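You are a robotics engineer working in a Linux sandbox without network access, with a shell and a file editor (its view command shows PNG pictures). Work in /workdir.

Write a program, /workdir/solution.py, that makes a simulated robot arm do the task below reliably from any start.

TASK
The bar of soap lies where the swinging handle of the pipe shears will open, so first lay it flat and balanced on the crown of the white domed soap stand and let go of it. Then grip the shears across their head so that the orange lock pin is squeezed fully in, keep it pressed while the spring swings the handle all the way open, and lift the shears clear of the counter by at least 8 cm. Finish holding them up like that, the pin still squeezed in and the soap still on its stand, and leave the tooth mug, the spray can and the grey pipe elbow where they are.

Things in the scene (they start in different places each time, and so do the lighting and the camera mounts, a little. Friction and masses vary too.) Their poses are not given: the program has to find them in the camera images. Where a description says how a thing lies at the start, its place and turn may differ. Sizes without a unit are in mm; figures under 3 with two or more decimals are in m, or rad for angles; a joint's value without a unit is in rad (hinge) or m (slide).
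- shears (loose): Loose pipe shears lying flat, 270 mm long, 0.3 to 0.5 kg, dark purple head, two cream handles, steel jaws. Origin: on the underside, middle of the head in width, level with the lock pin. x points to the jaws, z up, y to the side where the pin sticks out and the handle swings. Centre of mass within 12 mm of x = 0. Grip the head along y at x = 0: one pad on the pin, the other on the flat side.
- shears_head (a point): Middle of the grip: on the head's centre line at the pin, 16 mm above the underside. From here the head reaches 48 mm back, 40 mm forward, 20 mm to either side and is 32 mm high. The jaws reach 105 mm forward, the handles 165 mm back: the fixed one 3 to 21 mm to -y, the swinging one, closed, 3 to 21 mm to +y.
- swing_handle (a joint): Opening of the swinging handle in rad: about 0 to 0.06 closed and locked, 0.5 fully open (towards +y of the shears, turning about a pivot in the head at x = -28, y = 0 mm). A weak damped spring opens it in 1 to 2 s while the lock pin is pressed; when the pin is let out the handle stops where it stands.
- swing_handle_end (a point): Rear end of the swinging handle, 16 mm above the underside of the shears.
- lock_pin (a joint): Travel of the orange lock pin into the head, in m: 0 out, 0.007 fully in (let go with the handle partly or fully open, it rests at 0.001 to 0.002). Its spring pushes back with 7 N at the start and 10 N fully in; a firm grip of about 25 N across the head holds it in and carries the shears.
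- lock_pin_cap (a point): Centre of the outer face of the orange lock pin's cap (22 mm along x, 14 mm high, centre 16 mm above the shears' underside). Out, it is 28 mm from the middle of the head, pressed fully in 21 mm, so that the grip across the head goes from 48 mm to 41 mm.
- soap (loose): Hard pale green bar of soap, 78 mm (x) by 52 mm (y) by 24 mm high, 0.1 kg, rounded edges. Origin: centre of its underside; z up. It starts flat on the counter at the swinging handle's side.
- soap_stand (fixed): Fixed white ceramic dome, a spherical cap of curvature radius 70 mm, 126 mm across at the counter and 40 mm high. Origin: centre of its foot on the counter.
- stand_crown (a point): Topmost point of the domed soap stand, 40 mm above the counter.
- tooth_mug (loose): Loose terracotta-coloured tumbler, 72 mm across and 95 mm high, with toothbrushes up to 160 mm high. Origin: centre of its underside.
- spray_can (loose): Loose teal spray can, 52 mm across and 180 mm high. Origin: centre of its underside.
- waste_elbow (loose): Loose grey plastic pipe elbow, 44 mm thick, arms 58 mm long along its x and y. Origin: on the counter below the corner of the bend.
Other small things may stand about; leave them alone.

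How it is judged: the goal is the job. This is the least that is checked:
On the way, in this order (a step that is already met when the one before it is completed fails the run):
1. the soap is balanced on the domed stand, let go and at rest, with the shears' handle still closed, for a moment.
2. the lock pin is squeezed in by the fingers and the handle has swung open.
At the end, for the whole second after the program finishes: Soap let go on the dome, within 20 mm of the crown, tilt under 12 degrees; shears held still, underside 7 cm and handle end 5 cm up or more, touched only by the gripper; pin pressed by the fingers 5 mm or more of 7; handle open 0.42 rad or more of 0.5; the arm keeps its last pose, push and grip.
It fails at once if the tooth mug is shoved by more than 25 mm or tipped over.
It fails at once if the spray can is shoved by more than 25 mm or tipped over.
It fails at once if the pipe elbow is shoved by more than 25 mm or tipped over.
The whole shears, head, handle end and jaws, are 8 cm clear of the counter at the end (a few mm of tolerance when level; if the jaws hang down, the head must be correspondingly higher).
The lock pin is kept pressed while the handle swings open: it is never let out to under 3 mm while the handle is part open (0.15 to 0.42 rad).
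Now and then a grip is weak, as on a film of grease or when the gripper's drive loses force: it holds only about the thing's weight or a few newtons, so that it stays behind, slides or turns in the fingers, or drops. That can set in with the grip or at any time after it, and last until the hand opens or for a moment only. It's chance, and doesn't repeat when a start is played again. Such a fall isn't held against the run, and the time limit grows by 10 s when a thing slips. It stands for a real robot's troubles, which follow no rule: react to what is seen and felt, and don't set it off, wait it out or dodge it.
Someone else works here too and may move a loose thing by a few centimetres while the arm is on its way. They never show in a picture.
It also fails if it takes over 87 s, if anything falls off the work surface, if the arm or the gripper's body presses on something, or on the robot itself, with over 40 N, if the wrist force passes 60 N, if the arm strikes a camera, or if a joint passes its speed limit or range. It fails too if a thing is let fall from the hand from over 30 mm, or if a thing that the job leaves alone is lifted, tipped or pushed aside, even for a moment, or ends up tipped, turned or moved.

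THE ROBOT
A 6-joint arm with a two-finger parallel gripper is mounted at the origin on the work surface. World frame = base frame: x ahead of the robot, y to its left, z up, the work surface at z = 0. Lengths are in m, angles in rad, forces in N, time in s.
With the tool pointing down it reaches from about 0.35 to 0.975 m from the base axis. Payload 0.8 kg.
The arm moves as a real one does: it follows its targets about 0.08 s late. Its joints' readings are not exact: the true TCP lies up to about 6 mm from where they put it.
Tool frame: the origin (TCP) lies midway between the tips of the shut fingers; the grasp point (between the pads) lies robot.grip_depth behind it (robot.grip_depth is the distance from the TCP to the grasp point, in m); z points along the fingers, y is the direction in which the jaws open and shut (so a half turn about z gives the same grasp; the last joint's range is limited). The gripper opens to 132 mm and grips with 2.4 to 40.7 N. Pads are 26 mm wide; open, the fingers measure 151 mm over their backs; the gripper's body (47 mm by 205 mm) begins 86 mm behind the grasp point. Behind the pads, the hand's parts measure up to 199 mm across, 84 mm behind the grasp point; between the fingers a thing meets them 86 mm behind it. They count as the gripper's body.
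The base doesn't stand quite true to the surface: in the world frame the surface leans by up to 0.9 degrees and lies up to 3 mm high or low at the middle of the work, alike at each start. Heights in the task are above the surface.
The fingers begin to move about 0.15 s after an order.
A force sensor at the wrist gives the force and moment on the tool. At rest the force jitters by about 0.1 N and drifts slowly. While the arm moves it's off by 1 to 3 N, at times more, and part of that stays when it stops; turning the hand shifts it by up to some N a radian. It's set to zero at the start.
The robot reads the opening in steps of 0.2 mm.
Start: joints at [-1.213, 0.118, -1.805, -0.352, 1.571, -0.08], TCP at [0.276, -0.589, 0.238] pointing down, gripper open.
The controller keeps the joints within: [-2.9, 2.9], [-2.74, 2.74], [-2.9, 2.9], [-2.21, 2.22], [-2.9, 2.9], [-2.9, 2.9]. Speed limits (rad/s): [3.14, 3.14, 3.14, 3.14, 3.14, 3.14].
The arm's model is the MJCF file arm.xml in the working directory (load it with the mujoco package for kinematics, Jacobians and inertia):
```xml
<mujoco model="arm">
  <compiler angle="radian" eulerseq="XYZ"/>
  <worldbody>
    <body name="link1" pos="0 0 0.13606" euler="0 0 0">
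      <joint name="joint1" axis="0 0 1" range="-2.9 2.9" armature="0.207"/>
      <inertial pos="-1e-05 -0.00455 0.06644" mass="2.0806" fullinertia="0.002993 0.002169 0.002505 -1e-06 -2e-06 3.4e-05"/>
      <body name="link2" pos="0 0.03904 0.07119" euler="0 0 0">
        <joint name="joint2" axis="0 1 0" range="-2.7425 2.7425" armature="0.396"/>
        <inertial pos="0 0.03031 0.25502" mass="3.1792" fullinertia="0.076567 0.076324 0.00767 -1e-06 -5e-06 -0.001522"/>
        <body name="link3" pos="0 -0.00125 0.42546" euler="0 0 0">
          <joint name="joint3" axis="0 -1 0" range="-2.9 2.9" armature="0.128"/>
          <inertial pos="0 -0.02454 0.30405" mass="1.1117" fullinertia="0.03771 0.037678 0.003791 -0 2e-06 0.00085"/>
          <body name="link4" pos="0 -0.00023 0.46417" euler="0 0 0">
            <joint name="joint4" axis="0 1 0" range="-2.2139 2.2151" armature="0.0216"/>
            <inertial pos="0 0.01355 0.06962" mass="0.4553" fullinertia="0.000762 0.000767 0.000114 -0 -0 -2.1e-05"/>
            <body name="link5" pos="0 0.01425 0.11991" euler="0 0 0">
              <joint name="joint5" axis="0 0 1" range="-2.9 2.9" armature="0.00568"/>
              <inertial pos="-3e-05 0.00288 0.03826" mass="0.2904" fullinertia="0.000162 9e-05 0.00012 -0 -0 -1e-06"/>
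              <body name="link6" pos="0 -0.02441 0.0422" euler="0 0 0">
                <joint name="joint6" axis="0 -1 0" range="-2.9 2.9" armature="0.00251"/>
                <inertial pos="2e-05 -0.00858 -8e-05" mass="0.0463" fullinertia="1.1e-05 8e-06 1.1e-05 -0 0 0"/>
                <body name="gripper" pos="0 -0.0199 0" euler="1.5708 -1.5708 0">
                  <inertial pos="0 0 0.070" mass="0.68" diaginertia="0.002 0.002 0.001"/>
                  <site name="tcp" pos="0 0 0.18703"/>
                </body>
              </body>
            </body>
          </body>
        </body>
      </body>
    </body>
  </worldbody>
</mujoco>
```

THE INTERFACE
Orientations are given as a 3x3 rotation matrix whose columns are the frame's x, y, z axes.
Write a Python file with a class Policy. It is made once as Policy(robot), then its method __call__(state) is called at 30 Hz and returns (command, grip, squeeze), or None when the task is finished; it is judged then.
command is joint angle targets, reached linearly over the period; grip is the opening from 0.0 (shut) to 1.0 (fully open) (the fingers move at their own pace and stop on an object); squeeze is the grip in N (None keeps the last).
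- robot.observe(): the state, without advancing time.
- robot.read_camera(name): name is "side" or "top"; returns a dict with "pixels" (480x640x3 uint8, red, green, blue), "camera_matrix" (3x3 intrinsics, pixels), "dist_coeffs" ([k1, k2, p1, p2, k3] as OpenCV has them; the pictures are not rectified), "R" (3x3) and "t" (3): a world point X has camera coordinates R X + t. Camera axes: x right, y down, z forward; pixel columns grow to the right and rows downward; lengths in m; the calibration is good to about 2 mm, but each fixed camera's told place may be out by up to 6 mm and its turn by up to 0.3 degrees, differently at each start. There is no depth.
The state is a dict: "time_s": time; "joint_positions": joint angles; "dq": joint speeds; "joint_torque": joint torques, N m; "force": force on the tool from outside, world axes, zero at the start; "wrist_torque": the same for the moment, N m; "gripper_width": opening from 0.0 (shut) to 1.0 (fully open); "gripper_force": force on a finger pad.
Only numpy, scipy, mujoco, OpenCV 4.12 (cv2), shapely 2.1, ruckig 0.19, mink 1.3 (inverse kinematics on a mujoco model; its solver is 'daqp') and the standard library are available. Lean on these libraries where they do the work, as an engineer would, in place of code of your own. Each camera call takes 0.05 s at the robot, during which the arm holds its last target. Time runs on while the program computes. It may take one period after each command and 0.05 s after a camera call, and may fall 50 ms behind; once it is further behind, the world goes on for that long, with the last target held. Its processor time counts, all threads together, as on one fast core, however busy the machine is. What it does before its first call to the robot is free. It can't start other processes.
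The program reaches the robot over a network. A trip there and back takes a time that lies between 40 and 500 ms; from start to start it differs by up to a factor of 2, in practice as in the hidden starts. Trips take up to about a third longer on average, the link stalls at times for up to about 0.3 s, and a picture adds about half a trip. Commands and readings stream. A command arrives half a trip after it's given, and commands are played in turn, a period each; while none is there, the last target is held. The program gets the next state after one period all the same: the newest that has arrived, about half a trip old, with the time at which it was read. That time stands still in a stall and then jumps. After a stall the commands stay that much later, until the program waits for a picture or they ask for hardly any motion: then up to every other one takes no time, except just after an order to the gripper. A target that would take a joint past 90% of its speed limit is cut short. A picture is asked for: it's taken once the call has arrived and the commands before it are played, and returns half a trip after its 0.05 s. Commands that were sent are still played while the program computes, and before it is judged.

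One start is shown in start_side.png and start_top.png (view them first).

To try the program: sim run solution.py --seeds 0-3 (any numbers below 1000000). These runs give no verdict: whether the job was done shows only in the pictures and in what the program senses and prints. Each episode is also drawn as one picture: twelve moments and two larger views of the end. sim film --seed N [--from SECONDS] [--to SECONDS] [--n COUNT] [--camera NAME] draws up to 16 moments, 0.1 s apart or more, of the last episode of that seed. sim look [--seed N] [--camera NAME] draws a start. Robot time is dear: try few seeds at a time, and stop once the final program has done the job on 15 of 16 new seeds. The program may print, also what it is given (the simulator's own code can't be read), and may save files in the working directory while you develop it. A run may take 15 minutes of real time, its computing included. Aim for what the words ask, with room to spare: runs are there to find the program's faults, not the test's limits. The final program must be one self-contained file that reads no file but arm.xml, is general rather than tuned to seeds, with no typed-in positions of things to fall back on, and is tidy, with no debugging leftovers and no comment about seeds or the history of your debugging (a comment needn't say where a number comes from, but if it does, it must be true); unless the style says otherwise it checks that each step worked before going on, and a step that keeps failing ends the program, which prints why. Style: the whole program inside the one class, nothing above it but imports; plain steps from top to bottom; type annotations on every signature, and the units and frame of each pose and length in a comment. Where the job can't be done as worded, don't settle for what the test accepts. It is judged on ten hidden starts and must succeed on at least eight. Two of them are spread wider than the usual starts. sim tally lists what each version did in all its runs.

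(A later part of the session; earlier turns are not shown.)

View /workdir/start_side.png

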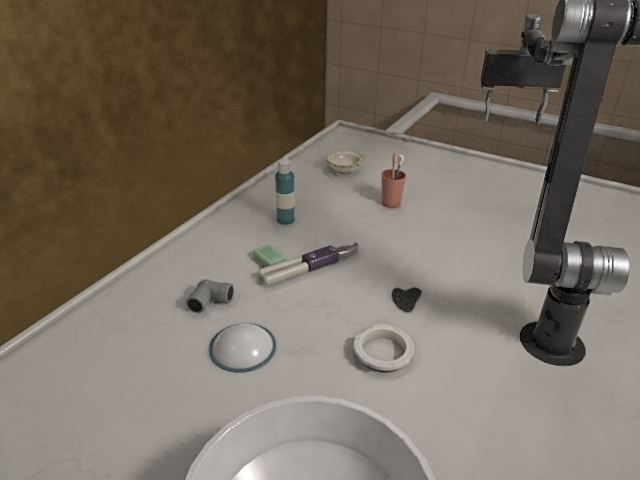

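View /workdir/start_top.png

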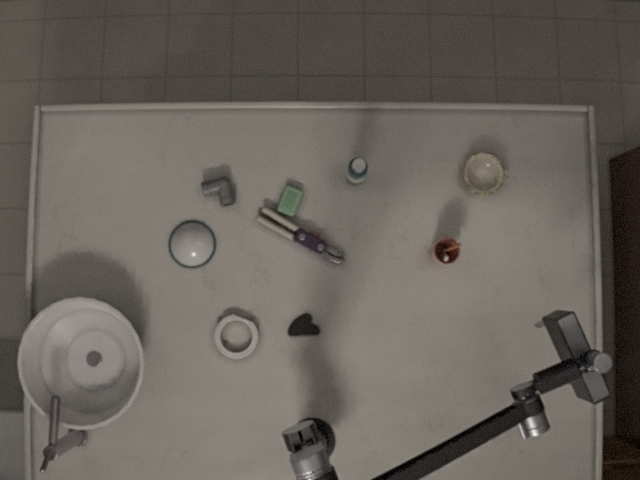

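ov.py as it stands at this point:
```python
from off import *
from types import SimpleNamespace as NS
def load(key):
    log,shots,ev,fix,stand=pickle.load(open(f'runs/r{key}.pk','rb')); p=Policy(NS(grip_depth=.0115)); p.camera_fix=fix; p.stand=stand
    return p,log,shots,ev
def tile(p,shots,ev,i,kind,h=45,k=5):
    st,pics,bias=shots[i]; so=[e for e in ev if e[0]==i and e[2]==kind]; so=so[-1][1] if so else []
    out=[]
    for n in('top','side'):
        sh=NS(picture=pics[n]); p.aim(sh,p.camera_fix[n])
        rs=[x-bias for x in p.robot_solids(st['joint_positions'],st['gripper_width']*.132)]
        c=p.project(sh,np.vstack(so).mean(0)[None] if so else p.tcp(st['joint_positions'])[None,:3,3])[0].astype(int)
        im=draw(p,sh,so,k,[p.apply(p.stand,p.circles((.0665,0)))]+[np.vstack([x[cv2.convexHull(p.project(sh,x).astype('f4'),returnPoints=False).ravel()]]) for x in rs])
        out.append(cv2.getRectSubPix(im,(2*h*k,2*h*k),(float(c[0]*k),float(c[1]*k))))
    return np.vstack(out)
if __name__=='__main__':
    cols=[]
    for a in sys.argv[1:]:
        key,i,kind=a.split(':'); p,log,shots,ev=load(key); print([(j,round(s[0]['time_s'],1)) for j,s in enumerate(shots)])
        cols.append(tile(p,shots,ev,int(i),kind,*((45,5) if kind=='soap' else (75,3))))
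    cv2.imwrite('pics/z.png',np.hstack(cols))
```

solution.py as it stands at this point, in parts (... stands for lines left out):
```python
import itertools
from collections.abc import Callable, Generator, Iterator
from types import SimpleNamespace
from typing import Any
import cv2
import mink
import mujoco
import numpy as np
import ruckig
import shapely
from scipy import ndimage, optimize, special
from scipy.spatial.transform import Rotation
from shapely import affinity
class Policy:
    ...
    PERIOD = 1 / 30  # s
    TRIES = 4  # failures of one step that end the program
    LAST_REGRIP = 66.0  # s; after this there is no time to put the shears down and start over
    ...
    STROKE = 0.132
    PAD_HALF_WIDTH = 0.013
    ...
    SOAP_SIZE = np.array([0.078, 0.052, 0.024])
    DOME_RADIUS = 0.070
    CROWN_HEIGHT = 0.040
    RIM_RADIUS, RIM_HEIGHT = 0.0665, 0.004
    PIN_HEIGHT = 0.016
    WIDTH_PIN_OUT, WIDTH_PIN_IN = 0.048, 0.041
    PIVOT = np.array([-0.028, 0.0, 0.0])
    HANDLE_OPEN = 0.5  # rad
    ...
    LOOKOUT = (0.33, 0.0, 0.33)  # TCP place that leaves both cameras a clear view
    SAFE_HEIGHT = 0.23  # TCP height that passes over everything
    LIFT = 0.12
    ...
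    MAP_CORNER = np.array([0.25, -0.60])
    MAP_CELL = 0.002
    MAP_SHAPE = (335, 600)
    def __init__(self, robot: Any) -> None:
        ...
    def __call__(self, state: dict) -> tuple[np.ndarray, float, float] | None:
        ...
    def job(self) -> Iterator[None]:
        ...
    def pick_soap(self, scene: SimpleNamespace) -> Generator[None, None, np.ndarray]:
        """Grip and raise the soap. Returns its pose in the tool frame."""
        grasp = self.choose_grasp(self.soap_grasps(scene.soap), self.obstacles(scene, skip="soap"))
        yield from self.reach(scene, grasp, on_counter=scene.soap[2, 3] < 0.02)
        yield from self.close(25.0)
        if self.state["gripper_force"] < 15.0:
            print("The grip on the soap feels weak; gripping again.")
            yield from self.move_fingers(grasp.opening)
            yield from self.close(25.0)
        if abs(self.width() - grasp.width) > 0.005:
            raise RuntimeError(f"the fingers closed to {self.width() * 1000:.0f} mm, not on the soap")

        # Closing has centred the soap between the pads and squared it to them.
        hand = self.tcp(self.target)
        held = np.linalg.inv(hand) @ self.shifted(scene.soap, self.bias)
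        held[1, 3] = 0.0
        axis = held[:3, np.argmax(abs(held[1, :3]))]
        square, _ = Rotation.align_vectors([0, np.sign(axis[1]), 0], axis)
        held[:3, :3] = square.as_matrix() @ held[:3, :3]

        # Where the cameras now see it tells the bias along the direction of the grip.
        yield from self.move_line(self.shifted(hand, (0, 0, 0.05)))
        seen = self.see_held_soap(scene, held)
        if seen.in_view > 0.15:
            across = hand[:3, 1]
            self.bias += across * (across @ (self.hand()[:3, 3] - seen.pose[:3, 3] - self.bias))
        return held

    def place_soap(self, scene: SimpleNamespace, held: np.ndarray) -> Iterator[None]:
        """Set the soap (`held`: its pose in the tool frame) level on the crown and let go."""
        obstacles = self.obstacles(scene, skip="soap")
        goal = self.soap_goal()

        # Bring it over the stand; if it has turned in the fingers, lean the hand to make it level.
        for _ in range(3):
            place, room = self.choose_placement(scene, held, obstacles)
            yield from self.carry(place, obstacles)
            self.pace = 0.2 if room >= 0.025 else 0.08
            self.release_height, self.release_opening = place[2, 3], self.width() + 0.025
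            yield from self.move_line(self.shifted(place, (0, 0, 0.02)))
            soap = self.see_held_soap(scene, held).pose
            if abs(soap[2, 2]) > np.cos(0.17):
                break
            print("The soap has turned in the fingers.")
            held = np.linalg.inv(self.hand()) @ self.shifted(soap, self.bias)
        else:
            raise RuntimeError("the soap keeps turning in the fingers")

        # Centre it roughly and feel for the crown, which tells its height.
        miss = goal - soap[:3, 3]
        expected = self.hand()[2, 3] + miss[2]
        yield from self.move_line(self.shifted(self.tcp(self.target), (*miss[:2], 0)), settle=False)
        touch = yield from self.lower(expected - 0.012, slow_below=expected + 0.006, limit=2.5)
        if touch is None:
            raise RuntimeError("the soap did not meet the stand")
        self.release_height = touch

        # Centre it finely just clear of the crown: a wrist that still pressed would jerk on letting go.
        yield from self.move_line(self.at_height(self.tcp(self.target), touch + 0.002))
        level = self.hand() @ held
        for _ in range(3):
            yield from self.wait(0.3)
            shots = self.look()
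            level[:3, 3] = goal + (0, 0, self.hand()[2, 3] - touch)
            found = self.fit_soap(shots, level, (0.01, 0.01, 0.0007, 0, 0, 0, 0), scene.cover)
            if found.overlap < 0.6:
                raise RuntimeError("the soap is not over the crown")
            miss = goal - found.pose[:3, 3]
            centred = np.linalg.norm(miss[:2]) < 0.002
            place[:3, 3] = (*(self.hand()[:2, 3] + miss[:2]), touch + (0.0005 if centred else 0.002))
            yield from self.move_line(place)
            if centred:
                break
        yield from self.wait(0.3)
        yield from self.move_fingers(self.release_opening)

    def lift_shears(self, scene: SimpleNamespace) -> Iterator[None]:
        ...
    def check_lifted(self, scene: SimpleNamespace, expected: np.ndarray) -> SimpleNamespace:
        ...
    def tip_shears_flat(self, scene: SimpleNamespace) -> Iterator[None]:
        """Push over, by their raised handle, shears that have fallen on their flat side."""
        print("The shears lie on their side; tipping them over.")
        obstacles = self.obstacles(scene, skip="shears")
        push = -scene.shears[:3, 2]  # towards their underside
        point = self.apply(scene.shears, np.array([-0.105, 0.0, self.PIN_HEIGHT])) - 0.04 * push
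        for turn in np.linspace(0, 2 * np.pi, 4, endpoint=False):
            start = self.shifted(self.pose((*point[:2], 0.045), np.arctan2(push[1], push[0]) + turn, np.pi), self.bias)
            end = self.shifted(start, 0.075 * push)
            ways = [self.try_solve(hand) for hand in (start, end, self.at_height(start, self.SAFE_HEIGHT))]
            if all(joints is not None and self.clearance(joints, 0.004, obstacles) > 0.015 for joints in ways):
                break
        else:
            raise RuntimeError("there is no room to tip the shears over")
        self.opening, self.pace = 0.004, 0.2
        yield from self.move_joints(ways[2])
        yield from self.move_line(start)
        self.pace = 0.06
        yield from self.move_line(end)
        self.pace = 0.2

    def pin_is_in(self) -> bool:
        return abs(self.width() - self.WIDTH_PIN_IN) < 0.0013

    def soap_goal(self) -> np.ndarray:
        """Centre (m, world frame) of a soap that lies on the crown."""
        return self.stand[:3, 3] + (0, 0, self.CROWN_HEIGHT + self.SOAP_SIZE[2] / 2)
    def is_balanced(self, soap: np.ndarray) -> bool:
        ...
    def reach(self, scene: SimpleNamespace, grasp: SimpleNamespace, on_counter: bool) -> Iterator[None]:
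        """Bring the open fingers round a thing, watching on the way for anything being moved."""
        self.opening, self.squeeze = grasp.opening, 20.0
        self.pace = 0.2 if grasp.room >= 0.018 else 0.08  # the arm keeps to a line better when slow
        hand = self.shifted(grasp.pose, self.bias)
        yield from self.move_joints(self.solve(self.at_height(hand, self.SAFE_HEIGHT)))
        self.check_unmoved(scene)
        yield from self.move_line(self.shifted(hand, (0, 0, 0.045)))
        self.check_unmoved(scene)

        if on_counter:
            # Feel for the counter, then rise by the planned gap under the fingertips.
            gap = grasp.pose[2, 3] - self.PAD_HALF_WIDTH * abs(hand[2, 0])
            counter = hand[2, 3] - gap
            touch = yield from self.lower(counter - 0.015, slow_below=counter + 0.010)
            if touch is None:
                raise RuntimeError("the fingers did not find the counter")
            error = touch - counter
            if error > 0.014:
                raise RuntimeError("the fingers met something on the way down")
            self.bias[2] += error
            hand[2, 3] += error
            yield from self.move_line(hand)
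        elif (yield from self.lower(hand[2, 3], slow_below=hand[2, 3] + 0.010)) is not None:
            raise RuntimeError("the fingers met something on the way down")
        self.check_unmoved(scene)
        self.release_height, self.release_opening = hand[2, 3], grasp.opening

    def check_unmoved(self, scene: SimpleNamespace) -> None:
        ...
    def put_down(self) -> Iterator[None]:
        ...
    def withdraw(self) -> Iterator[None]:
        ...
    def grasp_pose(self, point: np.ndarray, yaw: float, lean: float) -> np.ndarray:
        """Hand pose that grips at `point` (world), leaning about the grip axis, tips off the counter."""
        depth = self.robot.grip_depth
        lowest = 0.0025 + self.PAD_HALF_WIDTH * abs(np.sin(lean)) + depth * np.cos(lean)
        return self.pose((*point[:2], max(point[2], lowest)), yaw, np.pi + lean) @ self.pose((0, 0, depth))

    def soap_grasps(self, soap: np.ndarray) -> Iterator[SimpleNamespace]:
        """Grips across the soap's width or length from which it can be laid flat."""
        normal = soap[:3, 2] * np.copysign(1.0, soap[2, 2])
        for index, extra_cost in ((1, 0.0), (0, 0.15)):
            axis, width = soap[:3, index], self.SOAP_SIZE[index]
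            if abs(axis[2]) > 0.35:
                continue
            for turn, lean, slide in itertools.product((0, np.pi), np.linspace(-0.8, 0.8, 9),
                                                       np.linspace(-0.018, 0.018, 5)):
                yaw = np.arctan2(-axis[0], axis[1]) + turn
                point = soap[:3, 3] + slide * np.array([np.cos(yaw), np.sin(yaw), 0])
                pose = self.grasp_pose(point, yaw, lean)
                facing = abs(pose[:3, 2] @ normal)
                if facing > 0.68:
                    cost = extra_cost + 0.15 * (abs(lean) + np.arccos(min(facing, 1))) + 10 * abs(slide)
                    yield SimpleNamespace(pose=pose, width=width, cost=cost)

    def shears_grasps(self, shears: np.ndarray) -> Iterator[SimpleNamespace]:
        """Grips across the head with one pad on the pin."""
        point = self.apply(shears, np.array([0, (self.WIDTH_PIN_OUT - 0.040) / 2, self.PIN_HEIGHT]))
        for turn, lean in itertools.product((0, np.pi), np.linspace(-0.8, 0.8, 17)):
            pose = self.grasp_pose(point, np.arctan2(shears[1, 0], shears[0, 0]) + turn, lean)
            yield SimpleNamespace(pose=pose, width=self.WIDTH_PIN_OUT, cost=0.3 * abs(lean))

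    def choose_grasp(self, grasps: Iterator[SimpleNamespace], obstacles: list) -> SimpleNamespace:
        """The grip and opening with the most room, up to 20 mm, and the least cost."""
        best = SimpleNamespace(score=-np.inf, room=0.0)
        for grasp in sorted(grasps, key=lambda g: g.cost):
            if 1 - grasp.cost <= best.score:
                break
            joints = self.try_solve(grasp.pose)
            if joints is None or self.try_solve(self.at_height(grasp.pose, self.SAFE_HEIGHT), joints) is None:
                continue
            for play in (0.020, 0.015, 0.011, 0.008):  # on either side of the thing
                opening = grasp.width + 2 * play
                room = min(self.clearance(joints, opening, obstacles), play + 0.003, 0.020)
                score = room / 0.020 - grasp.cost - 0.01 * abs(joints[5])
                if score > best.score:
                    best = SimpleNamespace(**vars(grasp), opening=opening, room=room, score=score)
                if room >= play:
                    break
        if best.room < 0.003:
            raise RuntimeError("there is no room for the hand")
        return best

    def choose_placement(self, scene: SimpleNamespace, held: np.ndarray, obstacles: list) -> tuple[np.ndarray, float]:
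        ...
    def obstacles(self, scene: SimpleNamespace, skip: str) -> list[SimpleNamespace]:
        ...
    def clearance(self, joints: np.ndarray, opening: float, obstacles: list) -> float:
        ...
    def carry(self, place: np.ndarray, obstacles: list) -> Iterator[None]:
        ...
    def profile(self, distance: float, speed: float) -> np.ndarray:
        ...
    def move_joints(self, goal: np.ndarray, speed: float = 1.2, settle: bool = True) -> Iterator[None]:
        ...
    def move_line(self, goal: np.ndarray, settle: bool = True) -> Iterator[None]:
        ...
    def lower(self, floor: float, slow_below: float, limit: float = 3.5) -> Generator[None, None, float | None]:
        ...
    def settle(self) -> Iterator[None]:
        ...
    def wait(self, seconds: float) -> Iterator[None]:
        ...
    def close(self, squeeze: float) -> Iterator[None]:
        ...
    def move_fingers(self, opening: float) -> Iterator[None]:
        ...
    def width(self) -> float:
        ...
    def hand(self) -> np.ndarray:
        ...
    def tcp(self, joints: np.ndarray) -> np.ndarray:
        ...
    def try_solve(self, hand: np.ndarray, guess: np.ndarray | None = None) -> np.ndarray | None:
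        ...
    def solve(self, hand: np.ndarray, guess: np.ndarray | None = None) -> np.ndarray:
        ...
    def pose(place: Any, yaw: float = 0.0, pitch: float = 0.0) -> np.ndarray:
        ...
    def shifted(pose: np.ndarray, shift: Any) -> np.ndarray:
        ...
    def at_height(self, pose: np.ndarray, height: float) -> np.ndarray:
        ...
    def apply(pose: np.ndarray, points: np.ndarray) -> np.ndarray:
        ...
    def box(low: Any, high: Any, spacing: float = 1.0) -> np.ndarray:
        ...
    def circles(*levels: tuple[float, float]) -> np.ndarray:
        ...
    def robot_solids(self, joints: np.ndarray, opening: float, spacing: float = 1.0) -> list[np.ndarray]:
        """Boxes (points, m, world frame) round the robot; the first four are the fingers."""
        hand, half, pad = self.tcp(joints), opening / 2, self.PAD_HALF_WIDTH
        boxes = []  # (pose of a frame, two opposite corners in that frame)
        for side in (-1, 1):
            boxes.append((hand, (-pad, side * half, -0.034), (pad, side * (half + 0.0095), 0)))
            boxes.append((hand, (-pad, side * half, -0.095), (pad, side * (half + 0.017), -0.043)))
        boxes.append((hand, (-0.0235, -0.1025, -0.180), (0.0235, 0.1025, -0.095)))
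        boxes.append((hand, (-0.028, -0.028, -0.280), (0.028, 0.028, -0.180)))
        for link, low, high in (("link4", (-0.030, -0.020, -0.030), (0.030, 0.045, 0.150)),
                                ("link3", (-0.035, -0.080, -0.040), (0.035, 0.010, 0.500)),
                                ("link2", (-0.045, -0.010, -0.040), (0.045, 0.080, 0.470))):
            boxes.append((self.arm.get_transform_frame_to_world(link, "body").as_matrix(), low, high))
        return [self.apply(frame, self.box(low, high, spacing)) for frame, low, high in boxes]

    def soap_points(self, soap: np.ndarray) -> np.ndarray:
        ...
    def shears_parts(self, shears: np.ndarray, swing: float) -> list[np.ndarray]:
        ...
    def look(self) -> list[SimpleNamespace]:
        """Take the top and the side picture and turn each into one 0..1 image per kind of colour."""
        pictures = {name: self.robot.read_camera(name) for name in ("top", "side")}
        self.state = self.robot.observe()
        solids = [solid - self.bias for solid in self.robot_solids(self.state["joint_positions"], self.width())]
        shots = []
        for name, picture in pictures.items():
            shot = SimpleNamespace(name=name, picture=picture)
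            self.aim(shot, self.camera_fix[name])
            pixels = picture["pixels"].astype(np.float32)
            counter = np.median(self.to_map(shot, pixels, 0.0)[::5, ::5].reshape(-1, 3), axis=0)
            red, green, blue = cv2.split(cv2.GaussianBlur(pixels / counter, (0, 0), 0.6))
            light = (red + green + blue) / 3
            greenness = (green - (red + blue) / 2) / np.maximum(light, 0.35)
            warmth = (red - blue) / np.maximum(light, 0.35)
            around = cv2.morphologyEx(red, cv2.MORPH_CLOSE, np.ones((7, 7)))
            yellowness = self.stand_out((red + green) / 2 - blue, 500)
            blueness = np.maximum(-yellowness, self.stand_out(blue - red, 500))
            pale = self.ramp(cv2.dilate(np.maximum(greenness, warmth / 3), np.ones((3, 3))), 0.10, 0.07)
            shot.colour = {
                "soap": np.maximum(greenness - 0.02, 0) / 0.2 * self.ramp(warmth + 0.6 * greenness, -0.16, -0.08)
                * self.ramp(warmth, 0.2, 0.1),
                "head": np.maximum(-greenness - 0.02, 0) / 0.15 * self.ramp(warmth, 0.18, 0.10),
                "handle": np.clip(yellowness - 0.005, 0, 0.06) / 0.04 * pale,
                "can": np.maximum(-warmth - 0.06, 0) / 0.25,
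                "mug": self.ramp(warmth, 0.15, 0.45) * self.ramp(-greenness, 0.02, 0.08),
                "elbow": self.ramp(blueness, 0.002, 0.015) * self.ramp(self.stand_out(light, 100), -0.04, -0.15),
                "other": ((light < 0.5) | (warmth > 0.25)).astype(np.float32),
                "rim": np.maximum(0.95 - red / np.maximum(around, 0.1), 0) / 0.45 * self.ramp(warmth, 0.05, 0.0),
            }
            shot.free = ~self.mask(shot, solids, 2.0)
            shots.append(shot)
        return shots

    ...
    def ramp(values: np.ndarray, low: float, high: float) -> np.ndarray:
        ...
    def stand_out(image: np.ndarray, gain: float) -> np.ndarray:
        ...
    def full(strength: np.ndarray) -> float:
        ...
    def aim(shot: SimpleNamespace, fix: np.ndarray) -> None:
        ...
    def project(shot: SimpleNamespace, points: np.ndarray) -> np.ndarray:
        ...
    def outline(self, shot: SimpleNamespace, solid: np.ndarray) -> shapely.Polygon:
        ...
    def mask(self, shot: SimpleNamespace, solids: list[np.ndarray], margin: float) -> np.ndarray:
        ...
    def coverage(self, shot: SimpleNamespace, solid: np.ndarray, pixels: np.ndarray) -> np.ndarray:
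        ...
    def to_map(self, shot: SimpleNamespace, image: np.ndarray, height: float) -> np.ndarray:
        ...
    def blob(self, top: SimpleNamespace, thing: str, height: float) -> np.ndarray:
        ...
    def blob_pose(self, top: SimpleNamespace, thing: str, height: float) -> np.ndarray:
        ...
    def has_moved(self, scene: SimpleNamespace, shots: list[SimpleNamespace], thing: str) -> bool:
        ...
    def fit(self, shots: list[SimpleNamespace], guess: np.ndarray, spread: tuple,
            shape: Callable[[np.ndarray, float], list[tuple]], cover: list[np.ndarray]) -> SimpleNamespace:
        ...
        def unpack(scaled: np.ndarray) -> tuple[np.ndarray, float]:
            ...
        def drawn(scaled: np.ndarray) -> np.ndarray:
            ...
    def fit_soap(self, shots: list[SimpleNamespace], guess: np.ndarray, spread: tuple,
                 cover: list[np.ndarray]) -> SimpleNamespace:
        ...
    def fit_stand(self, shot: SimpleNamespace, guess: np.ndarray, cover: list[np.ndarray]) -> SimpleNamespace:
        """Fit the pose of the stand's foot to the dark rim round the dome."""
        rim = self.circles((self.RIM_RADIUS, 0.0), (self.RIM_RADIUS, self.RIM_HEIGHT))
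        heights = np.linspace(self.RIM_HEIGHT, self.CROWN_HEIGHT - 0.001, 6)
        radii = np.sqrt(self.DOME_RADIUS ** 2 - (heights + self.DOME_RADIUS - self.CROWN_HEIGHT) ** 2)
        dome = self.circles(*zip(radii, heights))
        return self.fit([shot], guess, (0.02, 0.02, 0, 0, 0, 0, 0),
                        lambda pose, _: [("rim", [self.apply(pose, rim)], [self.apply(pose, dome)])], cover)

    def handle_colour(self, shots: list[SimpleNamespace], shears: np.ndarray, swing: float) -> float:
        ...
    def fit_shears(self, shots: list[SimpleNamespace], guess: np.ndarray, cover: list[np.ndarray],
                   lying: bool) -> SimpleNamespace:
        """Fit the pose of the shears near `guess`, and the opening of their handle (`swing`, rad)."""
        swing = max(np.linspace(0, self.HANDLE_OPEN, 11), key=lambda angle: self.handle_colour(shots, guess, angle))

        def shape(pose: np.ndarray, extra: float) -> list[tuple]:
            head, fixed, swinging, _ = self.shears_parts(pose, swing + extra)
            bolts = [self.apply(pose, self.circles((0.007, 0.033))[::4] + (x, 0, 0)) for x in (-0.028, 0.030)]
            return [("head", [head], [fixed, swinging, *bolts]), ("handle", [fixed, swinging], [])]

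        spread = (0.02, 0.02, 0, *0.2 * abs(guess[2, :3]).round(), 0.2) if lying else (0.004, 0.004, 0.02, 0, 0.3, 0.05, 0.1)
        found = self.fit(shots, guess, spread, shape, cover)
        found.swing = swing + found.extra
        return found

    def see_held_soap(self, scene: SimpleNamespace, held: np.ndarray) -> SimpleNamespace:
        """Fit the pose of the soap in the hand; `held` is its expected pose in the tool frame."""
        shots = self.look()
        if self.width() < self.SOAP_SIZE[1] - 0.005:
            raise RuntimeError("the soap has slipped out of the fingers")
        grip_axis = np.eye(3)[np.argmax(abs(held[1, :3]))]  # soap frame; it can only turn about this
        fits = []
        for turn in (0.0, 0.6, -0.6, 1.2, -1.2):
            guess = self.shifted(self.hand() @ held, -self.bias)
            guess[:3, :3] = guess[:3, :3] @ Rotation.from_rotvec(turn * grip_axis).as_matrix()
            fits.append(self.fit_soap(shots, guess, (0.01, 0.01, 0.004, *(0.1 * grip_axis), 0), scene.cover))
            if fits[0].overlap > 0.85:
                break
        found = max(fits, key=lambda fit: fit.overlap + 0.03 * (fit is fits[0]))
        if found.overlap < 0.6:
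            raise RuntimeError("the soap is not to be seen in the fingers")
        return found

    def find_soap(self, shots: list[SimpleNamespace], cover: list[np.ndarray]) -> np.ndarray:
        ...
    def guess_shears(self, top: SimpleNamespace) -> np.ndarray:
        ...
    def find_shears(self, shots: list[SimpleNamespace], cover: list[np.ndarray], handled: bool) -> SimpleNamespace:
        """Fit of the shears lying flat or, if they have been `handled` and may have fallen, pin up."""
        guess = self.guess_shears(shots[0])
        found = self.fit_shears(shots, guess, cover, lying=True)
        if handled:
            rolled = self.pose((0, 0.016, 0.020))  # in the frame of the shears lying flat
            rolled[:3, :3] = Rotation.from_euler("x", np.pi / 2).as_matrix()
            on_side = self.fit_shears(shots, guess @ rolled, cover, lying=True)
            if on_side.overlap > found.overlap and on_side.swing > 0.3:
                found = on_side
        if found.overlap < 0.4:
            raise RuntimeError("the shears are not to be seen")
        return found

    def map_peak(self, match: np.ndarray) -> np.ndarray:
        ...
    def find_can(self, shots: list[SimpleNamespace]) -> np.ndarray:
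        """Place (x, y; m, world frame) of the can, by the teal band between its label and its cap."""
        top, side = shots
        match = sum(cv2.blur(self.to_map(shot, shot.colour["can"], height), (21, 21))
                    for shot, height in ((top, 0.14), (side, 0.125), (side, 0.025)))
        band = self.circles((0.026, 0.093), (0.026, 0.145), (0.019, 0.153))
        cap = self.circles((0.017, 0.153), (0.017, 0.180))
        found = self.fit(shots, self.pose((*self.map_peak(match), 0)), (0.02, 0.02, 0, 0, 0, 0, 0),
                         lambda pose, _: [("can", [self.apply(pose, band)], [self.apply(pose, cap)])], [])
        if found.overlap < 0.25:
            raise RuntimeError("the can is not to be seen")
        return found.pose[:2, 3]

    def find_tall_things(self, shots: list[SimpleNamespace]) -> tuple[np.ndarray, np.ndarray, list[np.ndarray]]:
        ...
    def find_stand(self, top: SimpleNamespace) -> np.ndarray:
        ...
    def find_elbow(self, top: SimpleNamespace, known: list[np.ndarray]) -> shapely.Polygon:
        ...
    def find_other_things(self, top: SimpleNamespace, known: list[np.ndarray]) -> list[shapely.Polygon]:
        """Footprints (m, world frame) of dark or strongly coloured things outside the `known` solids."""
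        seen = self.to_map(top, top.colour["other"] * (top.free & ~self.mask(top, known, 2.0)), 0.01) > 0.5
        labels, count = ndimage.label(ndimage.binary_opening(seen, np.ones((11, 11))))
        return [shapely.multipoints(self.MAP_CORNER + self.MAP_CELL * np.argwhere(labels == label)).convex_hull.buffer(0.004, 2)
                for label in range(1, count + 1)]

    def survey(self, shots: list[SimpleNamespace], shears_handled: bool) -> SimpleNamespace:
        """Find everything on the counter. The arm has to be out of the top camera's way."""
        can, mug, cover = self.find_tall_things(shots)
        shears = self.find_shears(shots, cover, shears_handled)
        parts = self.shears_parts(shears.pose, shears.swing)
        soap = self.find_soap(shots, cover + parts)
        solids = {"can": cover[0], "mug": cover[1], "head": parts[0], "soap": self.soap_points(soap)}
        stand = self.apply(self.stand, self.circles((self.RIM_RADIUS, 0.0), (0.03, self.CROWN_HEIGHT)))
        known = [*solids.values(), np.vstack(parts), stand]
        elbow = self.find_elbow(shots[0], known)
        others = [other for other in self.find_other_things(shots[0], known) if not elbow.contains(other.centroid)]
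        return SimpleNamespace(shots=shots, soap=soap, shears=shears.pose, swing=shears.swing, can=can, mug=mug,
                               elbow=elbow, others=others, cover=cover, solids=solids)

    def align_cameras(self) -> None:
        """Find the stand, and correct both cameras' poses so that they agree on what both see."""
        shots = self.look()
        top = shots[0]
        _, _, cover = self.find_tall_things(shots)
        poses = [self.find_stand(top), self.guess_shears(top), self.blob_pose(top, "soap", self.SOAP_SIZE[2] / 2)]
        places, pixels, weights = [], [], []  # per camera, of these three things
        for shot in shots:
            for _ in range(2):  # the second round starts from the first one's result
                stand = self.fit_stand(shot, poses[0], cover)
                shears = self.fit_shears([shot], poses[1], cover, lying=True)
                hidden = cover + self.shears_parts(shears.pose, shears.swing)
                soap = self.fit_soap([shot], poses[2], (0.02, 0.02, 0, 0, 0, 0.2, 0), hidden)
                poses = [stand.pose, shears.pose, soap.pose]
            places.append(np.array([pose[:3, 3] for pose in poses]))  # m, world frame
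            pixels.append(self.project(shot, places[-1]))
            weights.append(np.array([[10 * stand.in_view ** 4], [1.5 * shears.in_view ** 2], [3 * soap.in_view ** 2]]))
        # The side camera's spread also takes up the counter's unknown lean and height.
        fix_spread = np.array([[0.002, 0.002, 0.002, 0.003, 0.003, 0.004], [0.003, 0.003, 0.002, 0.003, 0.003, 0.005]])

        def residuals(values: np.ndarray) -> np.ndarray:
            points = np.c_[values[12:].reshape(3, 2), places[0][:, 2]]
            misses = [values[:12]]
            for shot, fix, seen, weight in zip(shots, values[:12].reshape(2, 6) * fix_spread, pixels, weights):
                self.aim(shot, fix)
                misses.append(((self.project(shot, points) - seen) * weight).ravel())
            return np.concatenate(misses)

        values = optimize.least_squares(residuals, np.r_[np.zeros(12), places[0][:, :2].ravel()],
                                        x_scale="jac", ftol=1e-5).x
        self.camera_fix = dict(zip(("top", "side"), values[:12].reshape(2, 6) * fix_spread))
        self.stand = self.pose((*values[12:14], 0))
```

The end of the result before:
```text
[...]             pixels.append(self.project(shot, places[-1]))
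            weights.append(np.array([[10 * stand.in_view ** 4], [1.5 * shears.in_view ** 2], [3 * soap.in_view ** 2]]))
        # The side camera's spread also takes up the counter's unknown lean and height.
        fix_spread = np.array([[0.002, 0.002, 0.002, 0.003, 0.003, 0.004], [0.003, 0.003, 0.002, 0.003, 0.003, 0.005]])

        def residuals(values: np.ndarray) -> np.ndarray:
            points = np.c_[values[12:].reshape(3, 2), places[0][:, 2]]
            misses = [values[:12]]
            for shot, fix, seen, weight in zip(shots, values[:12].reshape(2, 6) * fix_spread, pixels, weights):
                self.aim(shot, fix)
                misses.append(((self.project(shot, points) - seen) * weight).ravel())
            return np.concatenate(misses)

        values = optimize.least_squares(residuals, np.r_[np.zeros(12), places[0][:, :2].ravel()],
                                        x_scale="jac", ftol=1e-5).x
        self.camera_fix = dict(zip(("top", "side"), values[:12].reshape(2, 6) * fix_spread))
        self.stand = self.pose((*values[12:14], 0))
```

```bash
cd /workdir; python - <<'E'
s=open('solution.py').read()
def rep(a,b):
    global s
    assert s.count(a)==1,(s.count(a),a); s=s.replace(a,b)
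w='''        if abs(self.width() - grasp.width) > 0.005:
            raise RuntimeError(f"the fingers closed to {self.width() * 1000:.0f} mm, not on the soap")
'''
rep(w,''); rep('''        if self.state["gripper_force"] < 15.0:''',w+'''        if self.state["gripper_force"] < 15.0:''')
rep('''            yield from self.carry(place, obstacles)
''','''            yield from self.carry(place, obstacles)
            self.check_soap_held()
''')
rep('''        if self.width() < self.SOAP_SIZE[1] - 0.005:
            raise RuntimeError("the soap has slipped out of the fingers")
''','''        self.check_soap_held()
''')
rep('''    def pin_is_in(''','''    def check_soap_held(self) -> None:
        if self.width() < self.SOAP_SIZE[1] - 0.005:
            raise RuntimeError("the soap has slipped out of the fingers")

    def pin_is_in(''')
rep('''        spread = (0.02, 0.02, 0, *0.2 * abs(guess[2, :3]).round(), 0.2) if lying else (0.004, 0.004, 0.02, 0, 0.3, 0.05, 0.1)
''','''        upright_axis = abs(guess[2, :3]).round()  # shears frame
        spread = (0.02, 0.02, 0, *0.2 * upright_axis, 0.2) if lying else (0.004, 0.004, 0.02, 0, 0.3, 0.05, 0.1)
''')
rep('''        return [shapely.multipoints(self.MAP_CORNER + self.MAP_CELL * np.argwhere(labels == label)).convex_hull.buffer(0.004, 2)
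                for label in range(1, count + 1)]
''','''        patches = [self.MAP_CORNER + self.MAP_CELL * np.argwhere(labels == label + 1) for label in range(count)]
        return [shapely.multipoints(patch).convex_hull.buffer(0.004, 2) for patch in patches]
''')
rep('''        """Take the top and the side picture and turn each into one 0..1 image per kind of colour."""''','''        """Take the top and the side picture.

        Each shot holds its camera's pose, the pixels that the robot leaves `free`, and per kind of
        thing an image of its `colour`: 0 on the counter and about 1 on the thing.
        """''')
rep('''        """Find everything on the counter. The arm has to be out of the top camera's way."""''','''        """Find everything on the counter. The arm has to be out of the top camera's way.

        The scene's poses, places, footprints and solids are in m in the world frame. Its `cover`
        is the solids of the can and the mug, which may hide other things from the side camera.
        """''')
rep('''        goal = self.soap_goal()
''','''        goal = self.soap_goal()  # m, world frame, as are `miss`, `expected` and `touch` below
''')
rep("gap = grasp.pose[2, 3] - self.PAD_HALF_WIDTH * abs(hand[2, 0])\n            counter = hand[2, 3] - gap\n","gap = grasp.pose[2, 3] - self.PAD_HALF_WIDTH * abs(hand[2, 0])  # m\n            counter = hand[2, 3] - gap  # TCP height at which the tips should touch, m, world frame\n")
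rep("push = -scene.shears[:3, 2]  # towards their underside","push = -scene.shears[:3, 2]  # direction of their underside, world frame")
rep("Hand pose that grips at `point` (world), leaning about the grip axis, tips off the counter.","Hand pose that grips at `point` (m, world frame), leaning about the grip axis, tips off the counter.")
rep('''    def shears_grasps(self, shears: np.ndarray) -> Iterator[SimpleNamespace]:
        """Grips across the head with one pad on the pin."""''','''    def shears_grasps(self, shears: np.ndarray) -> Iterator[SimpleNamespace]:
        """Grips (a hand pose, a width in m and a cost) across the head with one pad on the pin."""''')
rep("Grips across the soap's width or length from which it can be laid flat.","Grips (a hand pose, a width in m and a cost) across the soap from which it can be laid flat.")
rep("(0.020, 0.015, 0.011, 0.008):  # on either side","(0.020, 0.015, 0.011, 0.008):  # m on either side")
rep("# (pose of a frame, two opposite corners in that frame)","# (pose of a frame, two opposite corners in m in that frame)")
rep('''            rolled = self.pose((0, 0.016, 0.020))  # in the frame''','''            rolled = self.pose((0, 0.016, 0.020))  # m, in the frame''')
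rep("(0.019, 0.153))\n","(0.019, 0.153))  # m, can frame\n")
rep("(self.RIM_RADIUS, self.RIM_HEIGHT))\n","(self.RIM_RADIUS, self.RIM_HEIGHT))  # m, stand frame\n")
rep('''        # The side camera's spread also''','''        # Expected errors of the told poses (rad, m, world frame). The side camera's spread also''')
s=s.replace("The side camera's spread also takes up the counter's unknown lean and height.","The side camera's spread also\n        # takes up the counter's unknown lean and height.")
open('solution.py','w').write(s)
E
awk 'length>120{print FILENAME": "FNR}' solution.py; python - <<'E'
from ov import *
p=Policy(NS(grip_depth=.0115)); rng=np.random.default_rng(0)
q0=np.array([-1.213,0.118,-1.805,-0.352,1.571,-0.08]); ql=p.solve(p.pose(p.LOOKOUT,np.pi,np.pi)); res=[];miss=0
for i in range(500):
    pt=np.array([rng.uniform(.4,.85),rng.uniform(-.35,.35),.012]); lean=rng.choice([0,rng.uniform(-.8,.8)]); yaw=rng.uniform(-np.pi,np.pi); g=p.grasp_pose(pt,yaw,lean)
    q=p.try_solve(g); h=p.try_solve(p.at_height(g,.23))
    if q is None or p.try_solve(p.at_height(g,.23),q) is None:
        if lean==0 and p.try_solve(p.grasp_pose(pt,yaw+np.pi,0)) is None: miss+=1
        continue
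    if h is None or abs(h-p.try_solve(p.at_height(g,.23),q)).max()>.01: print('branch',pt,lean,h,q); continue
    res.append([min(min(s[:,2].min() for s in p.robot_solids(x,.092)[:-1]) for x in np.linspace(a,h,12)) for a in (q0,ql)]+[lean,*pt[:2]])
res=np.array(res); np.set_printoptions(precision=3); print(len(res),miss,np.percentile(res[:,:2],[0,1,5,25,50],axis=0)); print(res[np.argsort(res[:,0])[:5]])
E
```

```text
443 0 [[0.197 0.221]
 [0.199 0.221]
 [0.206 0.221]
 [0.224 0.226]
 [0.23  0.23 ]]
[[ 0.197  0.221  0.756  0.644 -0.023]
 [ 0.197  0.221  0.751  0.551 -0.327]
 [ 0.197  0.221 -0.731  0.583  0.287]
 [ 0.198  0.221 -0.728  0.659  0.304]
 [ 0.199  0.222  0.656  0.475 -0.073]]
```

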